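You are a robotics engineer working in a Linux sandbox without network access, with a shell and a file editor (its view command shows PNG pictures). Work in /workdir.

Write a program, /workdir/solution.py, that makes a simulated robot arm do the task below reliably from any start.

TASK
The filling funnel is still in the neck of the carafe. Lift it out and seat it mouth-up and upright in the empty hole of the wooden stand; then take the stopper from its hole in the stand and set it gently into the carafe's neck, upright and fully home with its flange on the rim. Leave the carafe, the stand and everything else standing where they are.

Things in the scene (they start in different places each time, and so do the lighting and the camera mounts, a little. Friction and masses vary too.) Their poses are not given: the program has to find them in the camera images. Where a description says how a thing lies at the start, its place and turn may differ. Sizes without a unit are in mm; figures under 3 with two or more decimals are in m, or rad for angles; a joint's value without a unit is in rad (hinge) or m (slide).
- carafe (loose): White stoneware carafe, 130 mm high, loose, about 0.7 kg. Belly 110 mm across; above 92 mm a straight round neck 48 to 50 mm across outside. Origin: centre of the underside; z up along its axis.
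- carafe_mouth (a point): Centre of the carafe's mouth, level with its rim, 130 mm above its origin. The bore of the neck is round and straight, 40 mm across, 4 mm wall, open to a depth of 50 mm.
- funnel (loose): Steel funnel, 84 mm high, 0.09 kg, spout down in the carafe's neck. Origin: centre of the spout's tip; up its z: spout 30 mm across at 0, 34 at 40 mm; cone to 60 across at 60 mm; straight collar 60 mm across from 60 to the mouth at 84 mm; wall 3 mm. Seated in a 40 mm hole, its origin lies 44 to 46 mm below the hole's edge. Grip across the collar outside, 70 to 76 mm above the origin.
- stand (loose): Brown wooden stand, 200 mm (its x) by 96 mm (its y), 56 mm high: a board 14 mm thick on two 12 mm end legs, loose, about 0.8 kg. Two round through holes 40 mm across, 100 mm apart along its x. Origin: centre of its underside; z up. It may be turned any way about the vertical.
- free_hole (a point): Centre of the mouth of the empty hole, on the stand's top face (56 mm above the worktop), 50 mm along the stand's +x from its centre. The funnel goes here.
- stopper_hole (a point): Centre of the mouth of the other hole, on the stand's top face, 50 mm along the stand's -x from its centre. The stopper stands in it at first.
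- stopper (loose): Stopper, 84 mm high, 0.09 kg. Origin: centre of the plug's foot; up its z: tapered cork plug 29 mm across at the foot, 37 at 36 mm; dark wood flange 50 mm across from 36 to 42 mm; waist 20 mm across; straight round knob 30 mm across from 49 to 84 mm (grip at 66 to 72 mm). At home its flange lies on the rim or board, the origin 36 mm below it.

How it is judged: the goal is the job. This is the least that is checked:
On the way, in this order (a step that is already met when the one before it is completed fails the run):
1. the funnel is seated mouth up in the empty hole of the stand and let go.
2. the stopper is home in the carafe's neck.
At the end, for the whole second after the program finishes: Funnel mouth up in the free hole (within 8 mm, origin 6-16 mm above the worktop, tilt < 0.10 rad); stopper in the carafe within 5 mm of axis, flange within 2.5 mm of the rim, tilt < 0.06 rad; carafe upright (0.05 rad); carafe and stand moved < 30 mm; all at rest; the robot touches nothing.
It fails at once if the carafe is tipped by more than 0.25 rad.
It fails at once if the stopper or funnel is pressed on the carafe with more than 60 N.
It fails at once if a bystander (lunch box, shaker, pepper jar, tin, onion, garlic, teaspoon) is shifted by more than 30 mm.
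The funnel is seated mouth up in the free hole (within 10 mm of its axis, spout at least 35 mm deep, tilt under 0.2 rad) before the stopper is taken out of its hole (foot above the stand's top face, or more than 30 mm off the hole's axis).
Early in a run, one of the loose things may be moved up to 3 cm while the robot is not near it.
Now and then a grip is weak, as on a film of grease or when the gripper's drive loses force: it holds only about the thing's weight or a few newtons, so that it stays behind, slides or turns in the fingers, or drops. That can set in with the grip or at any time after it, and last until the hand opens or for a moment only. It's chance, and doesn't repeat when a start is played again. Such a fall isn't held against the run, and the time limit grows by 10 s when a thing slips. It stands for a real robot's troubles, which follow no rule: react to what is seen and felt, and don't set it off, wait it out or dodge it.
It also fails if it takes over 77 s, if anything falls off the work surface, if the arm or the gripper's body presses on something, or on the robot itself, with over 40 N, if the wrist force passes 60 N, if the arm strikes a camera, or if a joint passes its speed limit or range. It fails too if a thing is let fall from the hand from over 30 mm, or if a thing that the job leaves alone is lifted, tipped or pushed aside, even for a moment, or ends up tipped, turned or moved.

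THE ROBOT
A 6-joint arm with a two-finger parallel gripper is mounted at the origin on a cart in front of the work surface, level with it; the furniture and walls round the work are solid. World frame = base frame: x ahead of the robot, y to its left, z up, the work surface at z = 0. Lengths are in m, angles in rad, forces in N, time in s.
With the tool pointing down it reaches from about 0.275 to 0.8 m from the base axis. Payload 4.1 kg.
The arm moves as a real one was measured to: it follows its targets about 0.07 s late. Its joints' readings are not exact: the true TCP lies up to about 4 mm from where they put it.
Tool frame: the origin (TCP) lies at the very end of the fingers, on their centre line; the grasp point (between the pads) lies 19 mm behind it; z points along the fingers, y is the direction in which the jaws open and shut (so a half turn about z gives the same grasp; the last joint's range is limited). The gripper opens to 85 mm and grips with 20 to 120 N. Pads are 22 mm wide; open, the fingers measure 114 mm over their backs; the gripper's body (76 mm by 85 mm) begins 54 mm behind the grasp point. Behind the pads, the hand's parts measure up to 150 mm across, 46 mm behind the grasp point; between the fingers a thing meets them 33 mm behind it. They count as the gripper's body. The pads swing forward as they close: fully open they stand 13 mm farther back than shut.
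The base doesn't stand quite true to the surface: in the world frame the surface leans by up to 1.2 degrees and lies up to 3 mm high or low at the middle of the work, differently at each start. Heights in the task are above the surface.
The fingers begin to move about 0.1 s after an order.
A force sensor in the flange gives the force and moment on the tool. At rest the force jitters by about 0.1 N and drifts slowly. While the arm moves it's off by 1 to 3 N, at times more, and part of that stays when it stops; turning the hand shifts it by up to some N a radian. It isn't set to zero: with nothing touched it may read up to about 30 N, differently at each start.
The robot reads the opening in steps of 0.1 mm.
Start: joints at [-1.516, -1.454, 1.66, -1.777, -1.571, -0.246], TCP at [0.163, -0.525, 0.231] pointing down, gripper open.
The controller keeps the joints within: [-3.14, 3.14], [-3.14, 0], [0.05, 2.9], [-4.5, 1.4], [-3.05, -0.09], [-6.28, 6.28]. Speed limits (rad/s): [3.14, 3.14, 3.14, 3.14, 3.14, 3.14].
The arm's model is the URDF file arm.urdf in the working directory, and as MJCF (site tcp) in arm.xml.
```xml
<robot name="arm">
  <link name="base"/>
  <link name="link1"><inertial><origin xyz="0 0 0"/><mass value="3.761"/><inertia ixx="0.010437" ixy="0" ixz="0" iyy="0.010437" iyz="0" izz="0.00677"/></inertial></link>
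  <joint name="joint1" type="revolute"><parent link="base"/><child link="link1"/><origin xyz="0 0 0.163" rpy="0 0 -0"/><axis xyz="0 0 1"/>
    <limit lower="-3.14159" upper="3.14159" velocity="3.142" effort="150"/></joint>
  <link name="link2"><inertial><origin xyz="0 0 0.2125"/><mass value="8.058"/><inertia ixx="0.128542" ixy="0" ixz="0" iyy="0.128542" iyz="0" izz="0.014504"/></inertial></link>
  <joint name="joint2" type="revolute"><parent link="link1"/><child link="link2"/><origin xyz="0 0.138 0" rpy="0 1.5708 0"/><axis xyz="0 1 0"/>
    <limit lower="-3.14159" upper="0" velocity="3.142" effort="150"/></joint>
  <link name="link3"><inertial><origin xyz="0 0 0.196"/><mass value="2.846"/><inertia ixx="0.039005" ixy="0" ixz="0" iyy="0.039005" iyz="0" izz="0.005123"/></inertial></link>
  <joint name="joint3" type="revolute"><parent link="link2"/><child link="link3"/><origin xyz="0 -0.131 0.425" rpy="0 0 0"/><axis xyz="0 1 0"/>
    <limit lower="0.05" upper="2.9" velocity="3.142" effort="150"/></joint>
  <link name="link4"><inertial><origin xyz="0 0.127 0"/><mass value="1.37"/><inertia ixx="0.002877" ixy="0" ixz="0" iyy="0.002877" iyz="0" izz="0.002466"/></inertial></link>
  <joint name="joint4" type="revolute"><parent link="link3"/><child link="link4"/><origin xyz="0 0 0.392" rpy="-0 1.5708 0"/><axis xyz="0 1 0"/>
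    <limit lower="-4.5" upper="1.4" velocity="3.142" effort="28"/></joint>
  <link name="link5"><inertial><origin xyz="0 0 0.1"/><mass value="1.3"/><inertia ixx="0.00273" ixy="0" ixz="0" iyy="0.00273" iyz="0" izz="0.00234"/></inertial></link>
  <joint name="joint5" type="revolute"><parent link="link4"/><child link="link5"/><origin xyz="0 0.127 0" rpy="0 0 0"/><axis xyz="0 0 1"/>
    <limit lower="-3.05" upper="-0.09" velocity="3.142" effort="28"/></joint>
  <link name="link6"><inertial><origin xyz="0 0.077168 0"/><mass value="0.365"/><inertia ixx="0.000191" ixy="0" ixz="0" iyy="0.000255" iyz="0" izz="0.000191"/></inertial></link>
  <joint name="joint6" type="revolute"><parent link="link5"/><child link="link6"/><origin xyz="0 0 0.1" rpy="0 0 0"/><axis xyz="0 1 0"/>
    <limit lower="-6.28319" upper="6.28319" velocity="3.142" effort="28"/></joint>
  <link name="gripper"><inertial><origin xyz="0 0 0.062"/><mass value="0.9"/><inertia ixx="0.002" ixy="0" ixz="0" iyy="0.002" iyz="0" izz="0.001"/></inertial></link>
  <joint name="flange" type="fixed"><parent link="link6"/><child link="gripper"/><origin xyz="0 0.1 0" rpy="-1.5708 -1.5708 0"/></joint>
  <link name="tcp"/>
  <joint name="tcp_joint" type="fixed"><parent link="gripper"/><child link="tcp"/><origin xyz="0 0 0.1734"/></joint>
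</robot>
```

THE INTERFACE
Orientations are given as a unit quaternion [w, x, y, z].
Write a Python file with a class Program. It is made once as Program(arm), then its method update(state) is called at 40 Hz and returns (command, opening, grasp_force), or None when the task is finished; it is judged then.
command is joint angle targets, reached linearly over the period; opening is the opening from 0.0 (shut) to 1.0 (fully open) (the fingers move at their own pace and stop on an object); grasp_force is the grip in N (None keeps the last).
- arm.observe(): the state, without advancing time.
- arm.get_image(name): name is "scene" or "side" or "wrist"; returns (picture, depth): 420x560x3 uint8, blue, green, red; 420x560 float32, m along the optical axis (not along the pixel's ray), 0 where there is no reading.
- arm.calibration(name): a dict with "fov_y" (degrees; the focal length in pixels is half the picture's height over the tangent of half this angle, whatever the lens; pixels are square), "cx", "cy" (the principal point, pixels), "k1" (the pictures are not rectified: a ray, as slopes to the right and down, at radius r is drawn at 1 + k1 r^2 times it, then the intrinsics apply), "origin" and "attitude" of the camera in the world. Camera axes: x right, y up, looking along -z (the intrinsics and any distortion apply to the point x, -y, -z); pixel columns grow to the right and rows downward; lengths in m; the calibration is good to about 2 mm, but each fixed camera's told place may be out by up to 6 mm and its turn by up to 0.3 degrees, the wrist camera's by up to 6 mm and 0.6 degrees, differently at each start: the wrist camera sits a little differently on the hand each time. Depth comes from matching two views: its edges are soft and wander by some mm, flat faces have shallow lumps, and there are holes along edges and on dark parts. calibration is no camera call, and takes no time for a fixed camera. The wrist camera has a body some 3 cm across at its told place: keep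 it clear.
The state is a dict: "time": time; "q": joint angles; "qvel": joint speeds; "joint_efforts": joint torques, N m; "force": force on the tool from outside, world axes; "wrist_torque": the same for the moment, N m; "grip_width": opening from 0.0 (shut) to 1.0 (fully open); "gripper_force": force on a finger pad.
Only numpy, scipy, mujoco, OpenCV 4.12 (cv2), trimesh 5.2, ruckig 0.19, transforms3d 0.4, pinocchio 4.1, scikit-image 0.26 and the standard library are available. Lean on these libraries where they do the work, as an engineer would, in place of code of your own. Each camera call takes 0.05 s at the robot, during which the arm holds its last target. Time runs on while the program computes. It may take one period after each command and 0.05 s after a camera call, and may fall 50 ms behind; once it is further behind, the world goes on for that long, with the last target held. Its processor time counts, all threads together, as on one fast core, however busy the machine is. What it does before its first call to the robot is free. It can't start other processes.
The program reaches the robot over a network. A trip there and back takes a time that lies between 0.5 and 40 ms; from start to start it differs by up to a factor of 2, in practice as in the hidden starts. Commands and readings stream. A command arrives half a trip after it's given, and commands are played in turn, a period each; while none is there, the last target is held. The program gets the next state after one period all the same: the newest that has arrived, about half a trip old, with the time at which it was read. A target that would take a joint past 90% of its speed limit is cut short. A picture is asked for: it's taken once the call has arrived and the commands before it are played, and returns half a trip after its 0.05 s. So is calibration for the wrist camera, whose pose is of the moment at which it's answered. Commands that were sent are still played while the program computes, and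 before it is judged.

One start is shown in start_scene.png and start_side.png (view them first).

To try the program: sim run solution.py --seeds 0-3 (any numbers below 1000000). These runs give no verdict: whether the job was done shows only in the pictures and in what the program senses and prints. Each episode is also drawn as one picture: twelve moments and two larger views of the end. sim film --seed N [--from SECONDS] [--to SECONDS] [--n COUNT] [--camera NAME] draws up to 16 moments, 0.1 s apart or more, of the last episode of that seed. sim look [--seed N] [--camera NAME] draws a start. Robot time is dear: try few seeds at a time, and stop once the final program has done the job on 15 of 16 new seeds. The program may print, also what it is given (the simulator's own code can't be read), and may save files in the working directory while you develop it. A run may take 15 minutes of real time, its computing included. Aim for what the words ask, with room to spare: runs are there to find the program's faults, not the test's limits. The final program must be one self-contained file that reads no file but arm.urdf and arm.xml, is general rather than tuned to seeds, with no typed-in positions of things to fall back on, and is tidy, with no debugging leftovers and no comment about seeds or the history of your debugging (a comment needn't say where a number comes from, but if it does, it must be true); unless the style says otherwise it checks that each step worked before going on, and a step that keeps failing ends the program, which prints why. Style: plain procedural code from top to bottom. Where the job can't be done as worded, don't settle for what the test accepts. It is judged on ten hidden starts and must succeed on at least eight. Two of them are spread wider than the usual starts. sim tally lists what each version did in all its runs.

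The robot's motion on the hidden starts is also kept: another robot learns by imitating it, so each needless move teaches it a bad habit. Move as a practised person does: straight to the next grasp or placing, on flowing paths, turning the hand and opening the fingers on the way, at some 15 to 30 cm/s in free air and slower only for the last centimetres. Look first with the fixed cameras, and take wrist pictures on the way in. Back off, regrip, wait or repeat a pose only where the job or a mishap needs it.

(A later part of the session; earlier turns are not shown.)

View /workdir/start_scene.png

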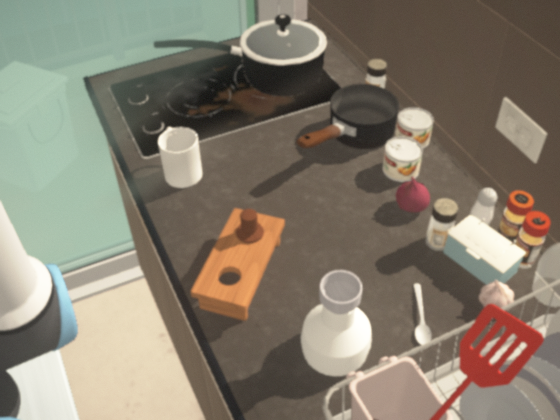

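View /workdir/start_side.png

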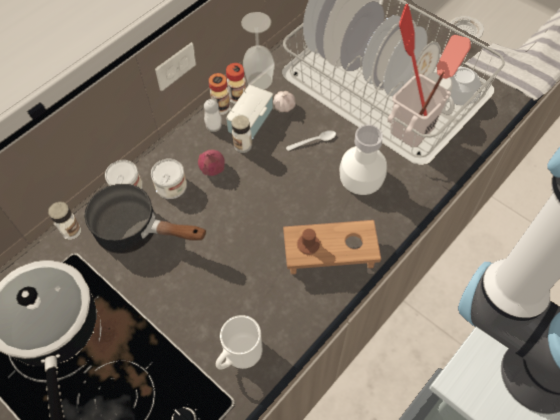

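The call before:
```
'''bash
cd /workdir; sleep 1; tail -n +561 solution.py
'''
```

```text
    A measured tilt is noisy, so a small one counts as upright; less so once the thing has been upset.
    """
    shape = thing.shape
    points = points_near(view, pos + 0.6 * shape.top * axis, 0.055 + reach)
    if angle_between(axis, bot.up) > 0.02:
        points = loose_points(bot, thin(points, 4000), thing)
        return fit_shape(view, shape, guesses_round(pos, axis, reach), points, tilt=True, share=0.25)
    points = off_robot(bot, thin(points[(points - pos) @ bot.up > thing.sunk + 0.005], 2000), 0.003)
    pose = fit_shape(view, shape, guesses_round(pos, axis, reach), points, tilt=False)
    if pose is None:
        return None
    leaning = refine(shape, *pose, thin(points, 600), view.origin, [0.003] * 3 + [0.0015] * 5, tilt=True)[:2]
    slack = 0.6 * thing.tilt_slack if thing.upset else thing.tilt_slack
    return pose if angle_between(leaning[1], axis) < slack else leaning


def measure_held(bot, view, thing):
    """Update the pose of the thing in the tool frame. Returns how far its tip has moved, or None if it is not seen."""
    at, rot = view.tool
    pos, axis = thing.in_hand
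    points = points_near(view, at, 0.12)
    x, y, z = ((points - at) @ rot).T
    between = (abs(y) < thing.grip.width / 2 - 0.002) & (z > -0.048)
    points = points[(between | (z > 0.003) & (abs(y) < thing.shape.radius + 0.003)) & ~on_fixtures(bot, points, 0.005)]
    pose = fit_shape(view, thing.shape, [(at + rot @ pos, rot @ axis)], points, tilt=True)
    if pose is None or np.linalg.norm(rot.T @ (pose[0] - at) - pos) > 0.006:
        grip = pos + thing.grip.height * axis
        leaned = [turn([0, lean, 0]) @ axis for lean in (0, -0.4, 0.4, -0.9, 0.9)]
        guesses = [(at + rot @ (grip + slide * Z - thing.grip.height * way), rot @ way)
                   for slide in (0, 0.012, 0.024) for way in leaned]
        pose = fit_shape(view, thing.shape, guesses, points, tilt=True)
    if pose is None:
        return None
    if angle_between(pose[1], rot @ axis) < 0.05:
        start = pose[0] + thing.grip.height * (pose[1] - rot @ axis)
        pose = refine(thing.shape, start, rot @ axis, thin(points, 900), view.origin, [0.0015] * 3, tilt=False)
    thing.in_hand = rot.T @ (pose[0] - at), rot.T @ pose[1]
    return np.linalg.norm(thing.in_hand[0] - pos)


def find_heaps(bot, points):
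    """Centres of the few densest heaps among some points, the nearest to the hand first."""
    points = np.unique(np.rint(points / 0.005), axis=0) * 0.005
    heaps = []
    while len(points) and len(heaps) < 4:
        counts = cKDTree(points).query_ball_point(points, 0.03, return_length=True)
        if counts.max() < 20:
            break
        heap = np.linalg.norm(points - points[counts.argmax()], axis=1) < 0.06
        heaps.append(points[heap].mean(axis=0))
        points = points[~heap]
    return sorted(heaps, key=lambda heap: np.linalg.norm((heap - bot.goal[0])[:2]))


def measure_anywhere(bot, view, thing):
    """The pose of a thing wherever a wrist view shows it: where it was, in its hole, or fallen. Else None."""
    for pos, axis in ((thing.pos, thing.axis), (home_of(bot, thing), bot.up)):
        pose = measure_resting(bot, view, thing, pos, axis, 0.01)
        if pose is not None:
            return pose
    ways = [bot.up, -bot.up] + [unit(way + rise * Z) for rise in (-0.25, 0.25, 1.2) for way in compass(10)]
    loose = loose_points(bot, view.points, thing)
    for heap in find_heaps(bot, loose):
        middle = heap + 0.010 * unit(heap - view.origin)
        points = loose[np.linalg.norm(loose - heap, axis=1) < 0.06]
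        pose = fit_shape(view, thing.shape, [(middle - 0.048 * way, way) for way in ways], points, tilt=True, share=0.3)
        if pose is not None:
            return pose
    return None


# ---------------------------------------------------------------- planning

def map_scenery(bot, views, blur):
    """Note what stands on the worktop, bar the funnel and the stopper, and forget what is seen to be gone."""
    points = np.vstack([view.points for view in views])
    height = height_above(bot, points)
    points = points[(height > blur) & (height < 0.7) & (np.hypot(*points[:, :2].T) < 1.1)]
    cells = np.rint(points / 0.008).astype(int) + 200
    _, first, count = np.unique(cells @ [1, 400, 160000], return_index=True, return_counts=True)
    points = off_robot(bot, points[first[count > 1]], 0.02 + blur)
    gone = np.any([evidence(view, bot.scenery, 0.003) < 0 for view in views], axis=0)
    points = np.vstack([points, bot.scenery[~gone]])
    for thing in (bot.funnel, bot.stopper):
        points = points[~inside(points, thing.shape, thing.pos, thing.axis, 1.5 * blur)]
    bot.scenery = points


def obstacles(bot, thing):
    """A search tree over all that must not be touched while this thing is handled."""
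    other = other_thing(bot, thing)
    a, b = BOARD_HALF
    board = np.stack(np.meshgrid(np.linspace(-a, a, 41), np.linspace(-b, b, 20), [0, -0.014]), axis=-1).reshape(-1, 3)
    legs = np.stack(np.meshgrid([-a, a], np.linspace(-b, b, 13), [-0.025, -0.035, -0.045]), axis=-1).reshape(-1, 3)
    stand = bot.stand + np.vstack([board, legs]) @ stand_frame(bot, bot.stand_yaw).T
    scenery = bot.scenery[~inside(bot.scenery, thing.shape, thing.pos, thing.axis, 0.006)]
    return cKDTree(np.vstack([scenery, stand, skin_at(CARAFE, bot.carafe, bot.up),
                              skin_at(other.shape, other.pos, other.axis)]), balanced_tree=False)


def crowding(bot, tree, poses, width, load=None):
    """A cost for coming near anything over a run of TCP poses; infinite if they touch or are out of reach."""
    q, cost = bot.q, 0.0
    for pos, rot in poses:
        q = inverse(bot, pos, rot, q)
        if q is None or q[2] < 0.25:
            return np.inf
        hand, wrist, links = robot_balls(bot, q, width)
        balls = np.vstack([hand, wrist, links[:7]])
        gaps = np.r_[tree.query(balls[:, :3], distance_upper_bound=0.1)[0] - balls[:, 3],
                     (cdist(hand[:, :3], links[:, :3]) - hand[:, 3:] - links[:, 3]).min(),
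                     (height_above(bot, balls[:, :3]) - balls[:, 3]).min() + LEAST_GAP]
        if gaps.min() < LEAST_GAP:
            return np.inf
        cost += 0.5 * (np.maximum(1 - gaps / MARGIN, 0) ** 3).sum()
        if load is not None:
            gaps = tree.query(pos + load @ rot.T, distance_upper_bound=MARGIN)[0]
            cost += (np.maximum(1 - gaps / MARGIN, 0) ** 2).sum() + 10 * (gaps < 0.006).sum()
    return cost


def wrist_turn(bot, pos, rot):
    """The turn of the hand from now to a pose, beyond what swinging the arm there gives it."""
    at, facing = bot.goal
    swung = turn((np.arctan2(pos[1], pos[0]) - np.arctan2(at[1], at[0])) * Z) @ facing
    return np.arccos(np.clip((np.trace(swung.T @ rot) - 1) / 2, -1, 1))


def cheapest(options, crowding_of, what):
    """Of (effort, option) pairs, the option with the least effort plus crowding."""
    best_cost, best = np.inf, None
    for effort, option in sorted(options, key=lambda pair: pair[0]):
        if effort >= best_cost:
            break
        cost = effort + crowding_of(option)
        if cost < best_cost:
            best_cost, best = cost, option
    if best is None:
        raise GiveUp(f"there is no room to {what}")
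    return best


def grasp_point(bot, pos, axis, grip, rot):
    """The TCP position for a grip on a thing so posed, drawn back if the pads would touch the worktop."""
    tcp = pos + grip.height * axis + (GRASP_BACK - grip.shy) * rot[:, 2]
    tips = tcp - pad_setback(grip.width) * rot[:, 2]
    lowest = height_above(bot, tips) - PAD_HALF_WIDTH * abs(rot[2, 0]) - (grip.opening / 2 + 0.008) * abs(rot[2, 1])
    return tcp - rot[:, 2] * max(0.005 - lowest, 0) / -rot[2, 2]


def choose_grasp(bot, thing, tree):
    """The grip and the hand's rotation: jaws square to the thing's axis, leaning only as much as is needed."""
    upright = angle_between(thing.axis, bot.up) < 0.05
    toward = bot.goal[1][:, 0] if abs(thing.axis @ bot.up) > 0.99 else thing.axis
    base = swing(Z, thing.axis) @ turn(np.arctan2(toward[1], toward[0]) * Z)
    options = []
    for grip in thing.grips[:1] if upright else thing.grips[1:]:
        for spin in np.radians(np.arange(0, 360, 15)):
            for lean in np.radians(grip.leans):
                rot = base @ turn(spin * Z) @ DOWN @ turn([0, -lean, 0])
                slant = angle_between(-rot[:, 2], bot.up)
                if slant < MOST_SLANT and abs(rot[2, 1]) < 0.3:
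                    effort = 2 * lean**2 + 200 * grip.shy if grip.final else 20
                    effort += 2 * slant**2 + 6 * rot[2, 1] ** 2 + 0.3 * wrist_turn(bot, thing.pos, rot)
                    options.append((effort, (grip, rot)))

    def crowding_of(option):
        grip, rot = option
        pos = grasp_point(bot, thing.pos, thing.axis, grip, rot)
        return crowding(bot, tree, [(pos - back * rot[:, 2], rot) for back in (0, 0.015, 0.03, 0.055, 0.09)], grip.opening)

    return cheapest(options, crowding_of, f"grip the {thing.name}")


def load_points(thing):
    """Points in the tool frame that stand for the thing held."""
    return skin_at(thing.shape, *thing.in_hand)[::5]


def choose_lift(bot, thing, tree):
    """The direction in which a fallen thing comes free: upwards, or aslant from under a neighbour."""
    pos, rot = bot.goal
    ways = [(0, bot.up)] + [(1, unit(bot.up + way)) for way in compass(8)]

    def crowding_of(way):
        poses = [(pos + far * way, rot) for far in (0.012, 0.025, 0.045, 0.07)]
        return crowding(bot, tree, poses, thing.grip.width, load_points(thing))

    return cheapest(ways, crowding_of, f"lift the {thing.name}")


def choose_seating(bot, thing, tree):
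    """The hand's rotation that holds the thing upright in its hole."""
    home, (pos, axis) = home_of(bot, thing), thing.in_hand
    level = swing(bot.goal[1] @ axis, bot.up) @ bot.goal[1]
    rots = [turn(spin * bot.up) @ level for spin in np.radians(np.arange(0, 360, 10))]

    def crowding_of(rot):
        poses = [(home + height * bot.up - rot @ pos, rot) for height in (0, 0.04, thing.sunk + HOVER)]
        return crowding(bot, tree, poses, thing.grip.opening)

    return cheapest([(0.5 * wrist_turn(bot, home, rot), rot) for rot in rots], crowding_of, f"seat the {thing.name}")


def choose_laying(bot, thing, tree):
    """A pose for the thing on its side, on a clear patch with room for its proper grip, and the hand's rotation."""
    places = np.stack(np.meshgrid(np.arange(0.30, 0.78, 0.025), np.arange(-0.45, 0.45, 0.025)), axis=-1).reshape(-1, 2)
    spots = on_surface(bot, places, 0)
    rims = spots[:, None] + 0.10 * compass(8)
    supported = np.all([evidence(view, rims, 0.03) >= 0 for view in bot.first_views], axis=(0, 2))
    spots = spots[supported & (np.hypot(*places.T) > 0.35)]
    room = np.minimum(tree.query(spots + 0.03 * Z)[0], 0.11)
    awkward = 60 * (0.11 - room) + 3 * np.linalg.norm(spots - bot.goal[0], axis=1)
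    pos, axis = thing.in_hand
    options = []
    for i in np.argsort(awkward)[:8]:
        for heading in np.arange(12) * np.pi / 6:
            lying = turn(heading * Z) @ turn([0, np.pi / 2 - thing.rest_angle, 0])
            origin = spots[i] - 0.05 * lying[:, 2]
            origin = origin - height_above(bot, skin_at(thing.shape, origin, lying[:, 2])).min() * Z + 0.001 * Z
            for facing in (lying, lying @ turn(np.pi * Z)):
                rot = facing @ DOWN @ swing(axis, -Z)
                if angle_between(-rot[:, 2], bot.up) < MOST_SLANT + 0.1:
                    options.append((awkward[i] + 0.5 * wrist_turn(bot, origin, rot), (origin, lying, rot)))

    def crowding_of(option):
        origin, lying, rot = option
        regrip = lying @ turn(np.pi * Z) @ DOWN @ turn([0, -0.8, 0])
        poses = [(origin + height * bot.up - rot @ pos, rot) for height in (0, 0.06)]
        poses.append((grasp_point(bot, origin, lying[:, 2], thing.grips[1], regrip), regrip))
        return crowding(bot, tree, poses, thing.grips[1].opening)

    origin, lying, rot = cheapest(options, crowding_of, f"lay the {thing.name} down")
    return origin, lying[:, 2], rot


def plan_arc(bot, tree, pos, rot, width, load=None):
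    """Poses along the flattest arc from the present goal that stays clear, turning on the way."""
    start, facing = bot.goal
    rotvec = rotvec_between(facing, rot)
    length = np.linalg.norm(pos - start)
    inward = -unit((start + pos) * [1, 1, 0])

    def arc(bulge, count):
        s = np.linspace(0, 1, count + 1)[1:]
        return [(start + k * (pos - start) + np.sin(np.pi * k) * bulge, turn(k * k * (3 - 2 * k) * rotvec) @ facing)
                for k in s]

    rises = [0.06 * length + 0.15 * abs(pos[2] - start[2]) + extra for extra in (0, 0.02, 0.04, 0.07, 0.11, 0.16)]
    options = [(25 * np.hypot(rise, bow), rise * Z + bow * inward) for rise in rises for bow in (0, 0.04, 0.09)
               if rise == rises[0] or max(start[2], pos[2]) + rise < 0.40]
    checks = int(length / 0.04 + np.linalg.norm(rotvec) / 0.3) + 3
    bulge = cheapest(options, lambda bulge: crowding(bot, tree, arc(bulge, checks)[:-1], width, load), "move the arm")
    return arc(bulge, 2 * checks)


# ---------------------------------------------------------------- moving

def tick(bot):
    """Command one period: the goals of the last 0.4 s are averaged, which rounds every corner."""
    bot.trail.append(np.c_[bot.goal[1], bot.goal[0]])
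    mean = np.tensordot(SMOOTHING, np.array(bot.trail), 1)
    left, _, right = np.linalg.svd(mean[:, :3])
    q = inverse(bot, mean[:, 3], left @ right, bot.q)
    if q is None:
        raise GiveUp("the path leaves the arm's reach")
    bot.q = q
    bot.state = yield q, bot.opening / FULL_OPENING, GRIP_FORCE
    bot.forces.append(bot.state["force"])


def halt(bot, q):
    """Stop at once, at these joint angles."""
    bot.goal = forward(bot, q)
    bot.trail.extend([np.c_[bot.goal[1], bot.goal[0]]] * len(SMOOTHING))


def pause(bot, seconds):
    for _ in range(round(seconds / DT)):
        yield from tick(bot)


def usual_force(bot):
    """What the force sensor has been reading, leaving out the last moments."""
    return np.median(list(bot.forces)[:-4] or list(bot.forces), axis=0)


def watch(bot, limit):
    """Stop and raise a mishap if the hand has lost its load or has run into something."""
    if grip_width(bot) < bot.held_width - 0.004:
        halt(bot, bot.q)
        raise Mishap("the load slipped out of the fingers")
    if np.linalg.norm(bot.forces[-1] - usual_force(bot)) > limit:
        halt(bot, bot.state["q"])
        raise Mishap("the hand met something")


def follow(bot, poses, speeds, limit=BUMP_FORCE):
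    """Lead the goal through some poses, each stretch at its speed."""
    poses = [bot.goal] + list(poses)
    places = np.array([pos for pos, _ in poses])
    rotvecs = [rotvec_between(a[1], b[1]) for a, b in zip(poses, poses[1:])]
    spans = np.maximum(np.linalg.norm(np.diff(places, axis=0), axis=1) / speeds, np.linalg.norm(rotvecs, axis=1) / SPIN)
    times = np.r_[0, np.cumsum(spans + 1e-6)]
    for now in np.linspace(0, times[-1], max(round(times[-1] / DT), 1) + 1)[1:]:
        i = min(np.searchsorted(times, now), len(spans)) - 1
        share = (now - times[i]) / (times[i + 1] - times[i])
        bot.goal = places[i] + share * (places[i + 1] - places[i]), turn(share * rotvecs[i]) @ poses[i][1]
        yield from tick(bot)
        watch(bot, limit)


def move(bot, pos, rot, speed, limit=BUMP_FORCE):
    yield from follow(bot, [(pos, rot)], speed, limit)


def travel(bot, tree, pos, rot, opening=None, load=None):
    """Cross free air on an arc, setting the fingers on the way and easing off over the last centimetres."""
    poses = plan_arc(bot, tree, pos, rot, max(grip_width(bot), opening or 0), load)
    left = np.array([np.linalg.norm(pos - place) for place, _ in poses])
    speeds = np.interp(left, [0, 0.05], [1.3 * NEAR, CRUISE])
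    half = len(poses) // 2
    yield from follow(bot, poses[:half], speeds[:half])
    bot.opening = opening or bot.opening
    yield from follow(bot, poses[half:], speeds[half:])


def close_on(bot, thing):
    """Shut the fingers and check that they stop at the thing's width and press on it."""
    bot.opening = 0.0
    widths = []
    for _ in range(60):
        yield from tick(bot)
        widths.append(grip_width(bot))
        if len(widths) > 8 and widths[-4] - widths[-1] < 0.0003 and widths[-1] < thing.grip.opening - 0.006:
            break
    if abs(widths[-1] - thing.grip.width) > 0.006:
        raise Mishap(f"the fingers closed to {1000 * widths[-1]:.0f} mm instead of on the {thing.name}")
    if grip_is_weak(bot):
        raise Mishap(f"the fingers hardly press on the {thing.name}")
    bot.held_width = widths[-1]


def let_go(bot, thing):
    """Open the fingers until they are well clear of the thing."""
    bot.held_width, bot.opening = 0.0, thing.grip.opening
    for _ in range(60):
        if grip_width(bot) > thing.grip.width + 0.008:
            return
        yield from tick(bot)
    raise GiveUp("the fingers do not open")


def land(bot, pos):
    """Creep down to pos, stopping at the first touch."""
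    start, rot = bot.goal
    count = int(np.linalg.norm(pos - start) / LAND / DT) + 1
    for step in range(1, count + len(SMOOTHING)):
        bot.goal = start + (pos - start) * min(step / count, 1), rot
        yield from tick(bot)
        if (bot.forces[-1] - usual_force(bot)) @ bot.up > TOUCH_FORCE:
            break
    halt(bot, bot.state["q"])


# ---------------------------------------------------------------- the steps of the job

def pick(bot, thing):
    """Go to the thing, correct by a wrist picture on the way down, and grip it."""
    tree = obstacles(bot, thing)
    thing.grip, rot = choose_grasp(bot, thing, tree)
    gate = 0.040 if angle_between(thing.axis, -rot[:, 2]) < 0.3 else 0.055
    pos = grasp_point(bot, thing.pos, thing.axis, thing.grip, rot)
    if cylindrical(bot.goal[0], pos, rot[:, 2])[0] > 0.008 or np.linalg.norm(rotvec_between(bot.goal[1], rot)) > 0.2:
        yield from travel(bot, tree, pos - (gate + 0.035) * rot[:, 2], rot, thing.grip.opening)
    bot.opening = thing.grip.opening
    height = min(gate + 0.005, (pos - bot.goal[0]) @ rot[:, 2])
    yield from move(bot, pos - height * rot[:, 2], rot, NEAR)
    for _ in range(3):
        pose = measure_resting(bot, look_wrist(bot), thing, thing.pos, thing.axis, 0.015 if thing.taken else 0.04)
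        if pose is None:
            raise Mishap(f"the {thing.name} is not where it was expected")
        if thing is bot.funnel and not thing.taken:
            bot.carafe = bot.carafe + pose[0] - thing.pos
        rot = swing(thing.axis, pose[1]) @ rot
        thing.pos, thing.axis = pose
        planned, pos = pos, grasp_point(bot, *pose, thing.grip, rot)
        if cylindrical(planned, pos, rot[:, 2])[0] < RELOOK:
            break
        yield from move(bot, pos - height * rot[:, 2], rot, NEAR)
    yield from follow(bot, [(pos - min(back, height) * rot[:, 2], rot) for back in (gate - 0.005, 0.012, 0)],
                      np.array([NEAR, 0.11, INSERT]), BLOCKED_FORCE)
    yield from pause(bot, 0.2)
    thing.taken = True
    yield from close_on(bot, thing)
    thing.in_hand = rot.T @ (thing.pos - pos), rot.T @ thing.axis


def check_held(bot, view, thing):
    """How far the thing's tip has moved in the hand; a mishap if it is not there."""
    slid = measure_held(bot, view, thing)
    if slid is None:
        raise Mishap(f"the wrist camera does not show the {thing.name} in the hand")
    return slid


def set_down(bot, thing, origin, rot):
    """Lower the held thing, ever more slowly, until it touches with its origin there, and let go."""
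    pos = origin - rot @ thing.in_hand[0]
    heights = np.minimum([thing.sunk + 0.012, 0.015, 0.004], max((bot.goal[0] - pos) @ bot.up, 0.004))
    yield from follow(bot, [(pos + height * bot.up, rot) for height in heights],
                      np.array([0.10, INSERT, 0.035]), BLOCKED_FORCE)
    yield from land(bot, pos - 0.003 * bot.up)
    yield from let_go(bot, thing)


def lift(bot, thing):
    """Raise the thing clear. If the grip turns out weak, put it back to be gripped afresh."""
    pos, rot = bot.goal
    standing = angle_between(thing.axis, bot.up) < 0.3
    way = thing.axis if standing else choose_lift(bot, thing, obstacles(bot, thing))
    yield from follow(bot, [(pos + 0.010 * way, rot), (pos + (thing.sunk + 0.030) * way, rot)], np.array([0.08, 0.17]))
    slid = check_held(bot, look_wrist(bot), thing)
    if standing and (slid > 0.005 or grip_is_weak(bot)):
        halt(bot, bot.q)
        yield from set_down(bot, thing, thing.pos, swing(rot @ thing.in_hand[1], thing.axis) @ rot)
        raise Mishap(f"the grip on the {thing.name} did not hold")


def seat(bot, thing):
    """Carry the thing over its hole, correct by a wrist picture on the way down, and set it in."""
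    tree = obstacles(bot, thing)
    rot = choose_seating(bot, thing, tree)
    pos = home_of(bot, thing) + thing.sunk * bot.up - rot @ thing.in_hand[0]
    yield from travel(bot, tree, pos + HOVER * bot.up, rot, load=load_points(thing))
    yield from move(bot, pos + 0.022 * bot.up, rot, NEAR)
    for _ in range(4):
        view = look_wrist(bot)
        slid = check_held(bot, view, thing)
        if not (measure_stand if thing is bot.funnel else measure_carafe)(bot, view):
            yield from move(bot, bot.goal[0] + 0.03 * (bot.up - rot[:, 0] * [1, 1, 0]), rot, NEAR)
            yield from pause(bot, 0.3)
            continue
        rot = swing(rot @ thing.in_hand[1], bot.up) @ rot
        planned, pos = pos, home_of(bot, thing) + thing.sunk * bot.up - rot @ thing.in_hand[0]
        if np.linalg.norm(planned - pos) < RELOOK and slid < 0.010:
            yield from set_down(bot, thing, home_of(bot, thing), rot)
            thing.pos, thing.axis = home_of(bot, thing), bot.up
            return
        yield from move(bot, pos + 0.018 * bot.up, rot, NEAR)
    raise Mishap(f"the wrist camera gives no steady view of the {thing.name} and its hole")


def lay_down(bot, thing):
    """Lay a thing that could not be gripped properly on a clear patch."""
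    tree = obstacles(bot, thing)
    origin, axis, rot = choose_laying(bot, thing, tree)
    yield from travel(bot, tree, origin + 0.06 * bot.up - rot @ thing.in_hand[0], rot, load=load_points(thing))
    yield from set_down(bot, thing, origin, rot)
    thing.pos, thing.axis = origin, axis


def withdraw(bot, distance):
    """Back the hand away along its fingers."""
    pos, rot = bot.goal
    yield from follow(bot, [(pos - 0.008 * rot[:, 2], rot), (pos - distance * rot[:, 2], rot)], np.array([0.08, 0.17]))


def look_from_above(bot, thing, spot, height):
    """Take the wrist camera to where it looks down on a spot."""
    reach = np.linalg.norm(spot[:2])
    above = np.r_[spot[:2] * np.clip(reach - 0.03, 0.33, 0.72) / reach, height]
    yield from travel(bot, obstacles(bot, thing), above, turn(np.arctan2(spot[1], spot[0]) * Z) @ DOWN)
    yield from pause(bot, 0.4)


def find_again(bot, thing):
    """Find where a thing has come to rest: under the hand, or else where the fixed cameras show a change."""
    visited, deadline = [], bot.state["time"] + 25
    while bot.state["time"] < deadline:
        view = look_wrist(bot)
        pose = measure_anywhere(bot, view, thing)
        if pose is not None:
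            moved = np.linalg.norm(pose[0] - thing.pos) + 0.04 * angle_between(pose[1], thing.axis)
            thing.pos, thing.axis = pose
            if is_home(bot, thing, *pose):
                return
            if moved < 0.004:
                map_scenery(bot, [view], 0.005)
                return
            yield from pause(bot, 0.3)
            continue
        yield from pause(bot, 0.3)
        points = np.vstack([view.points for view in look_fixed(bot)[0]])
        points = loose_points(bot, points, thing, blur=0.015)
        heaps = [heap for heap in find_heaps(bot, points) if all(np.linalg.norm(heap - spot) > 0.03 for spot in visited)]
        if heaps:
            visited.append(heaps[0])
            yield from look_from_above(bot, thing, heaps[0], 0.20)
        else:
            visited = []
            yield from look_from_above(bot, thing, 0.35 * (bot.stand + bot.carafe), 0.30)
    raise GiveUp(f"the {thing.name} cannot be found at rest")


def attempt(bot, thing):
    """Pick the thing up unless it is held, put it down, and see how it sits while the hand rises."""
    if not bot.held_width:
        yield from pick(bot, thing)
        yield from lift(bot, thing)
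    if thing.grip.final:
        yield from seat(bot, thing)
    else:
        yield from lay_down(bot, thing)
    yield from withdraw(bot, 0.06)
    yield from find_again(bot, thing)


def recover(bot, thing):
    """After a mishap: back off with the thing if it is still held and not yet home, or else open and find it."""
    yield from pause(bot, 0.1)
    if bot.held_width and grip_width(bot) > bot.held_width - 0.004:
        view = look_wrist(bot)
        (at, rot), seen = view.tool, measure_held(bot, view, thing) is not None
        pos, axis = at + rot @ thing.in_hand[0], rot @ thing.in_hand[1]
        if not (seen and is_home(bot, thing, pos, axis)):
            rise = np.clip(home_of(bot, thing)[2] + thing.sunk + 0.025 - pos[2], 0.01, 0.08)
            yield from move(bot, bot.goal[0] + rise * bot.up, bot.goal[1], NEAR)
            return
    yield from let_go(bot, thing)
    yield from withdraw(bot, 0.05)
    yield from find_again(bot, thing)


def transfer(bot, thing):
    """Bring one thing home, carrying on from wherever it is after a mishap."""
    for _ in range(ATTEMPTS):
        try:
            yield from recover(bot, thing) if thing.upset else attempt(bot, thing)
            thing.upset = False
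        except Mishap as mishap:
            print(f"{bot.state['time']:.1f} s: {mishap}")
            thing.upset = True
        if not thing.upset and not bot.held_width and is_home(bot, thing, thing.pos, thing.axis):
            print(f"{bot.state['time']:.1f} s: the {thing.name} is home")
            return
    raise GiveUp(f"the {thing.name} is still not home after repeated attempts")


def survey(bot):
    """Read the calibrations and find the worktop, the carafe, the stand and the scenery."""
    bot.fixed = {}
    for name in ("scene", "side"):
        calibration = bot.arm.calibration(name)
        bot.fixed[name] = make_lens(calibration), camera_pose(calibration)
    calibration = bot.arm.calibration("wrist")
    (origin, attitude), (pos, rot) = camera_pose(calibration), bot.goal
    bot.lens, bot.mount = make_lens(calibration), (rot.T @ (origin - pos), rot.T @ attitude)
    calibrate_mount(bot)
    bot.first_views, bot.plane = look_fixed(bot)
    bot.up = unit(np.r_[-bot.plane[:2], 1])
    bot.carafe = find_carafe(bot, bot.first_views)
    bot.stand, bot.stand_yaw = find_stand(bot, bot.first_views)
    bot.funnel = SimpleNamespace(
        name="funnel", shape=FUNNEL, grips=FUNNEL_GRIPS, sunk=FUNNEL_SUNK, rest_angle=0.25,
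        depth_slack=0.004, tilt_slack=0.10, taken=False, upset=False,
        pos=bot.carafe + (RIM_HEIGHT - FUNNEL_SUNK) * bot.up, axis=bot.up)
    bot.stopper = SimpleNamespace(
        name="stopper", shape=STOPPER, grips=STOPPER_GRIPS, sunk=STOPPER_SUNK, rest_angle=-0.23,
        depth_slack=0.0025, tilt_slack=0.06, taken=False, upset=False,
        pos=stand_point(bot, -HOLE_OFFSET) - STOPPER_SUNK * bot.up, axis=bot.up)
    bot.scenery = np.zeros((0, 3))
    map_scenery(bot, bot.first_views, 0.015)
    r, z = cylindrical(bot.scenery, bot.carafe, bot.up)
    bot.scenery = bot.scenery[~on_fixtures(bot, bot.scenery, 0.018) & ((r > 0.065) | (z < 0.06))]


def run(arm):
    """The whole job."""
    model = mujoco.MjModel.from_xml_path("arm.xml")
    bot = SimpleNamespace(arm=arm, model=model, data=mujoco.MjData(model), opening=FULL_OPENING, held_width=0.0,
                          trail=deque(maxlen=len(SMOOTHING)), forces=deque(maxlen=16))
    bot.state = yield
    bot.q = np.array(bot.state["q"])
    halt(bot, bot.q)
    try:
        survey(bot)
        yield from transfer(bot, bot.funnel)
        yield from transfer(bot, bot.stopper)
        yield from pause(bot, DT * len(SMOOTHING))
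    except GiveUp as reason:
        print(f"Stopped: {reason}")


class Program:
    def __init__(self, arm):
        self.job = run(arm)
        next(self.job)

    def update(self, state):
        try:
            return self.job.send(state)
        except StopIteration:
            return None
```

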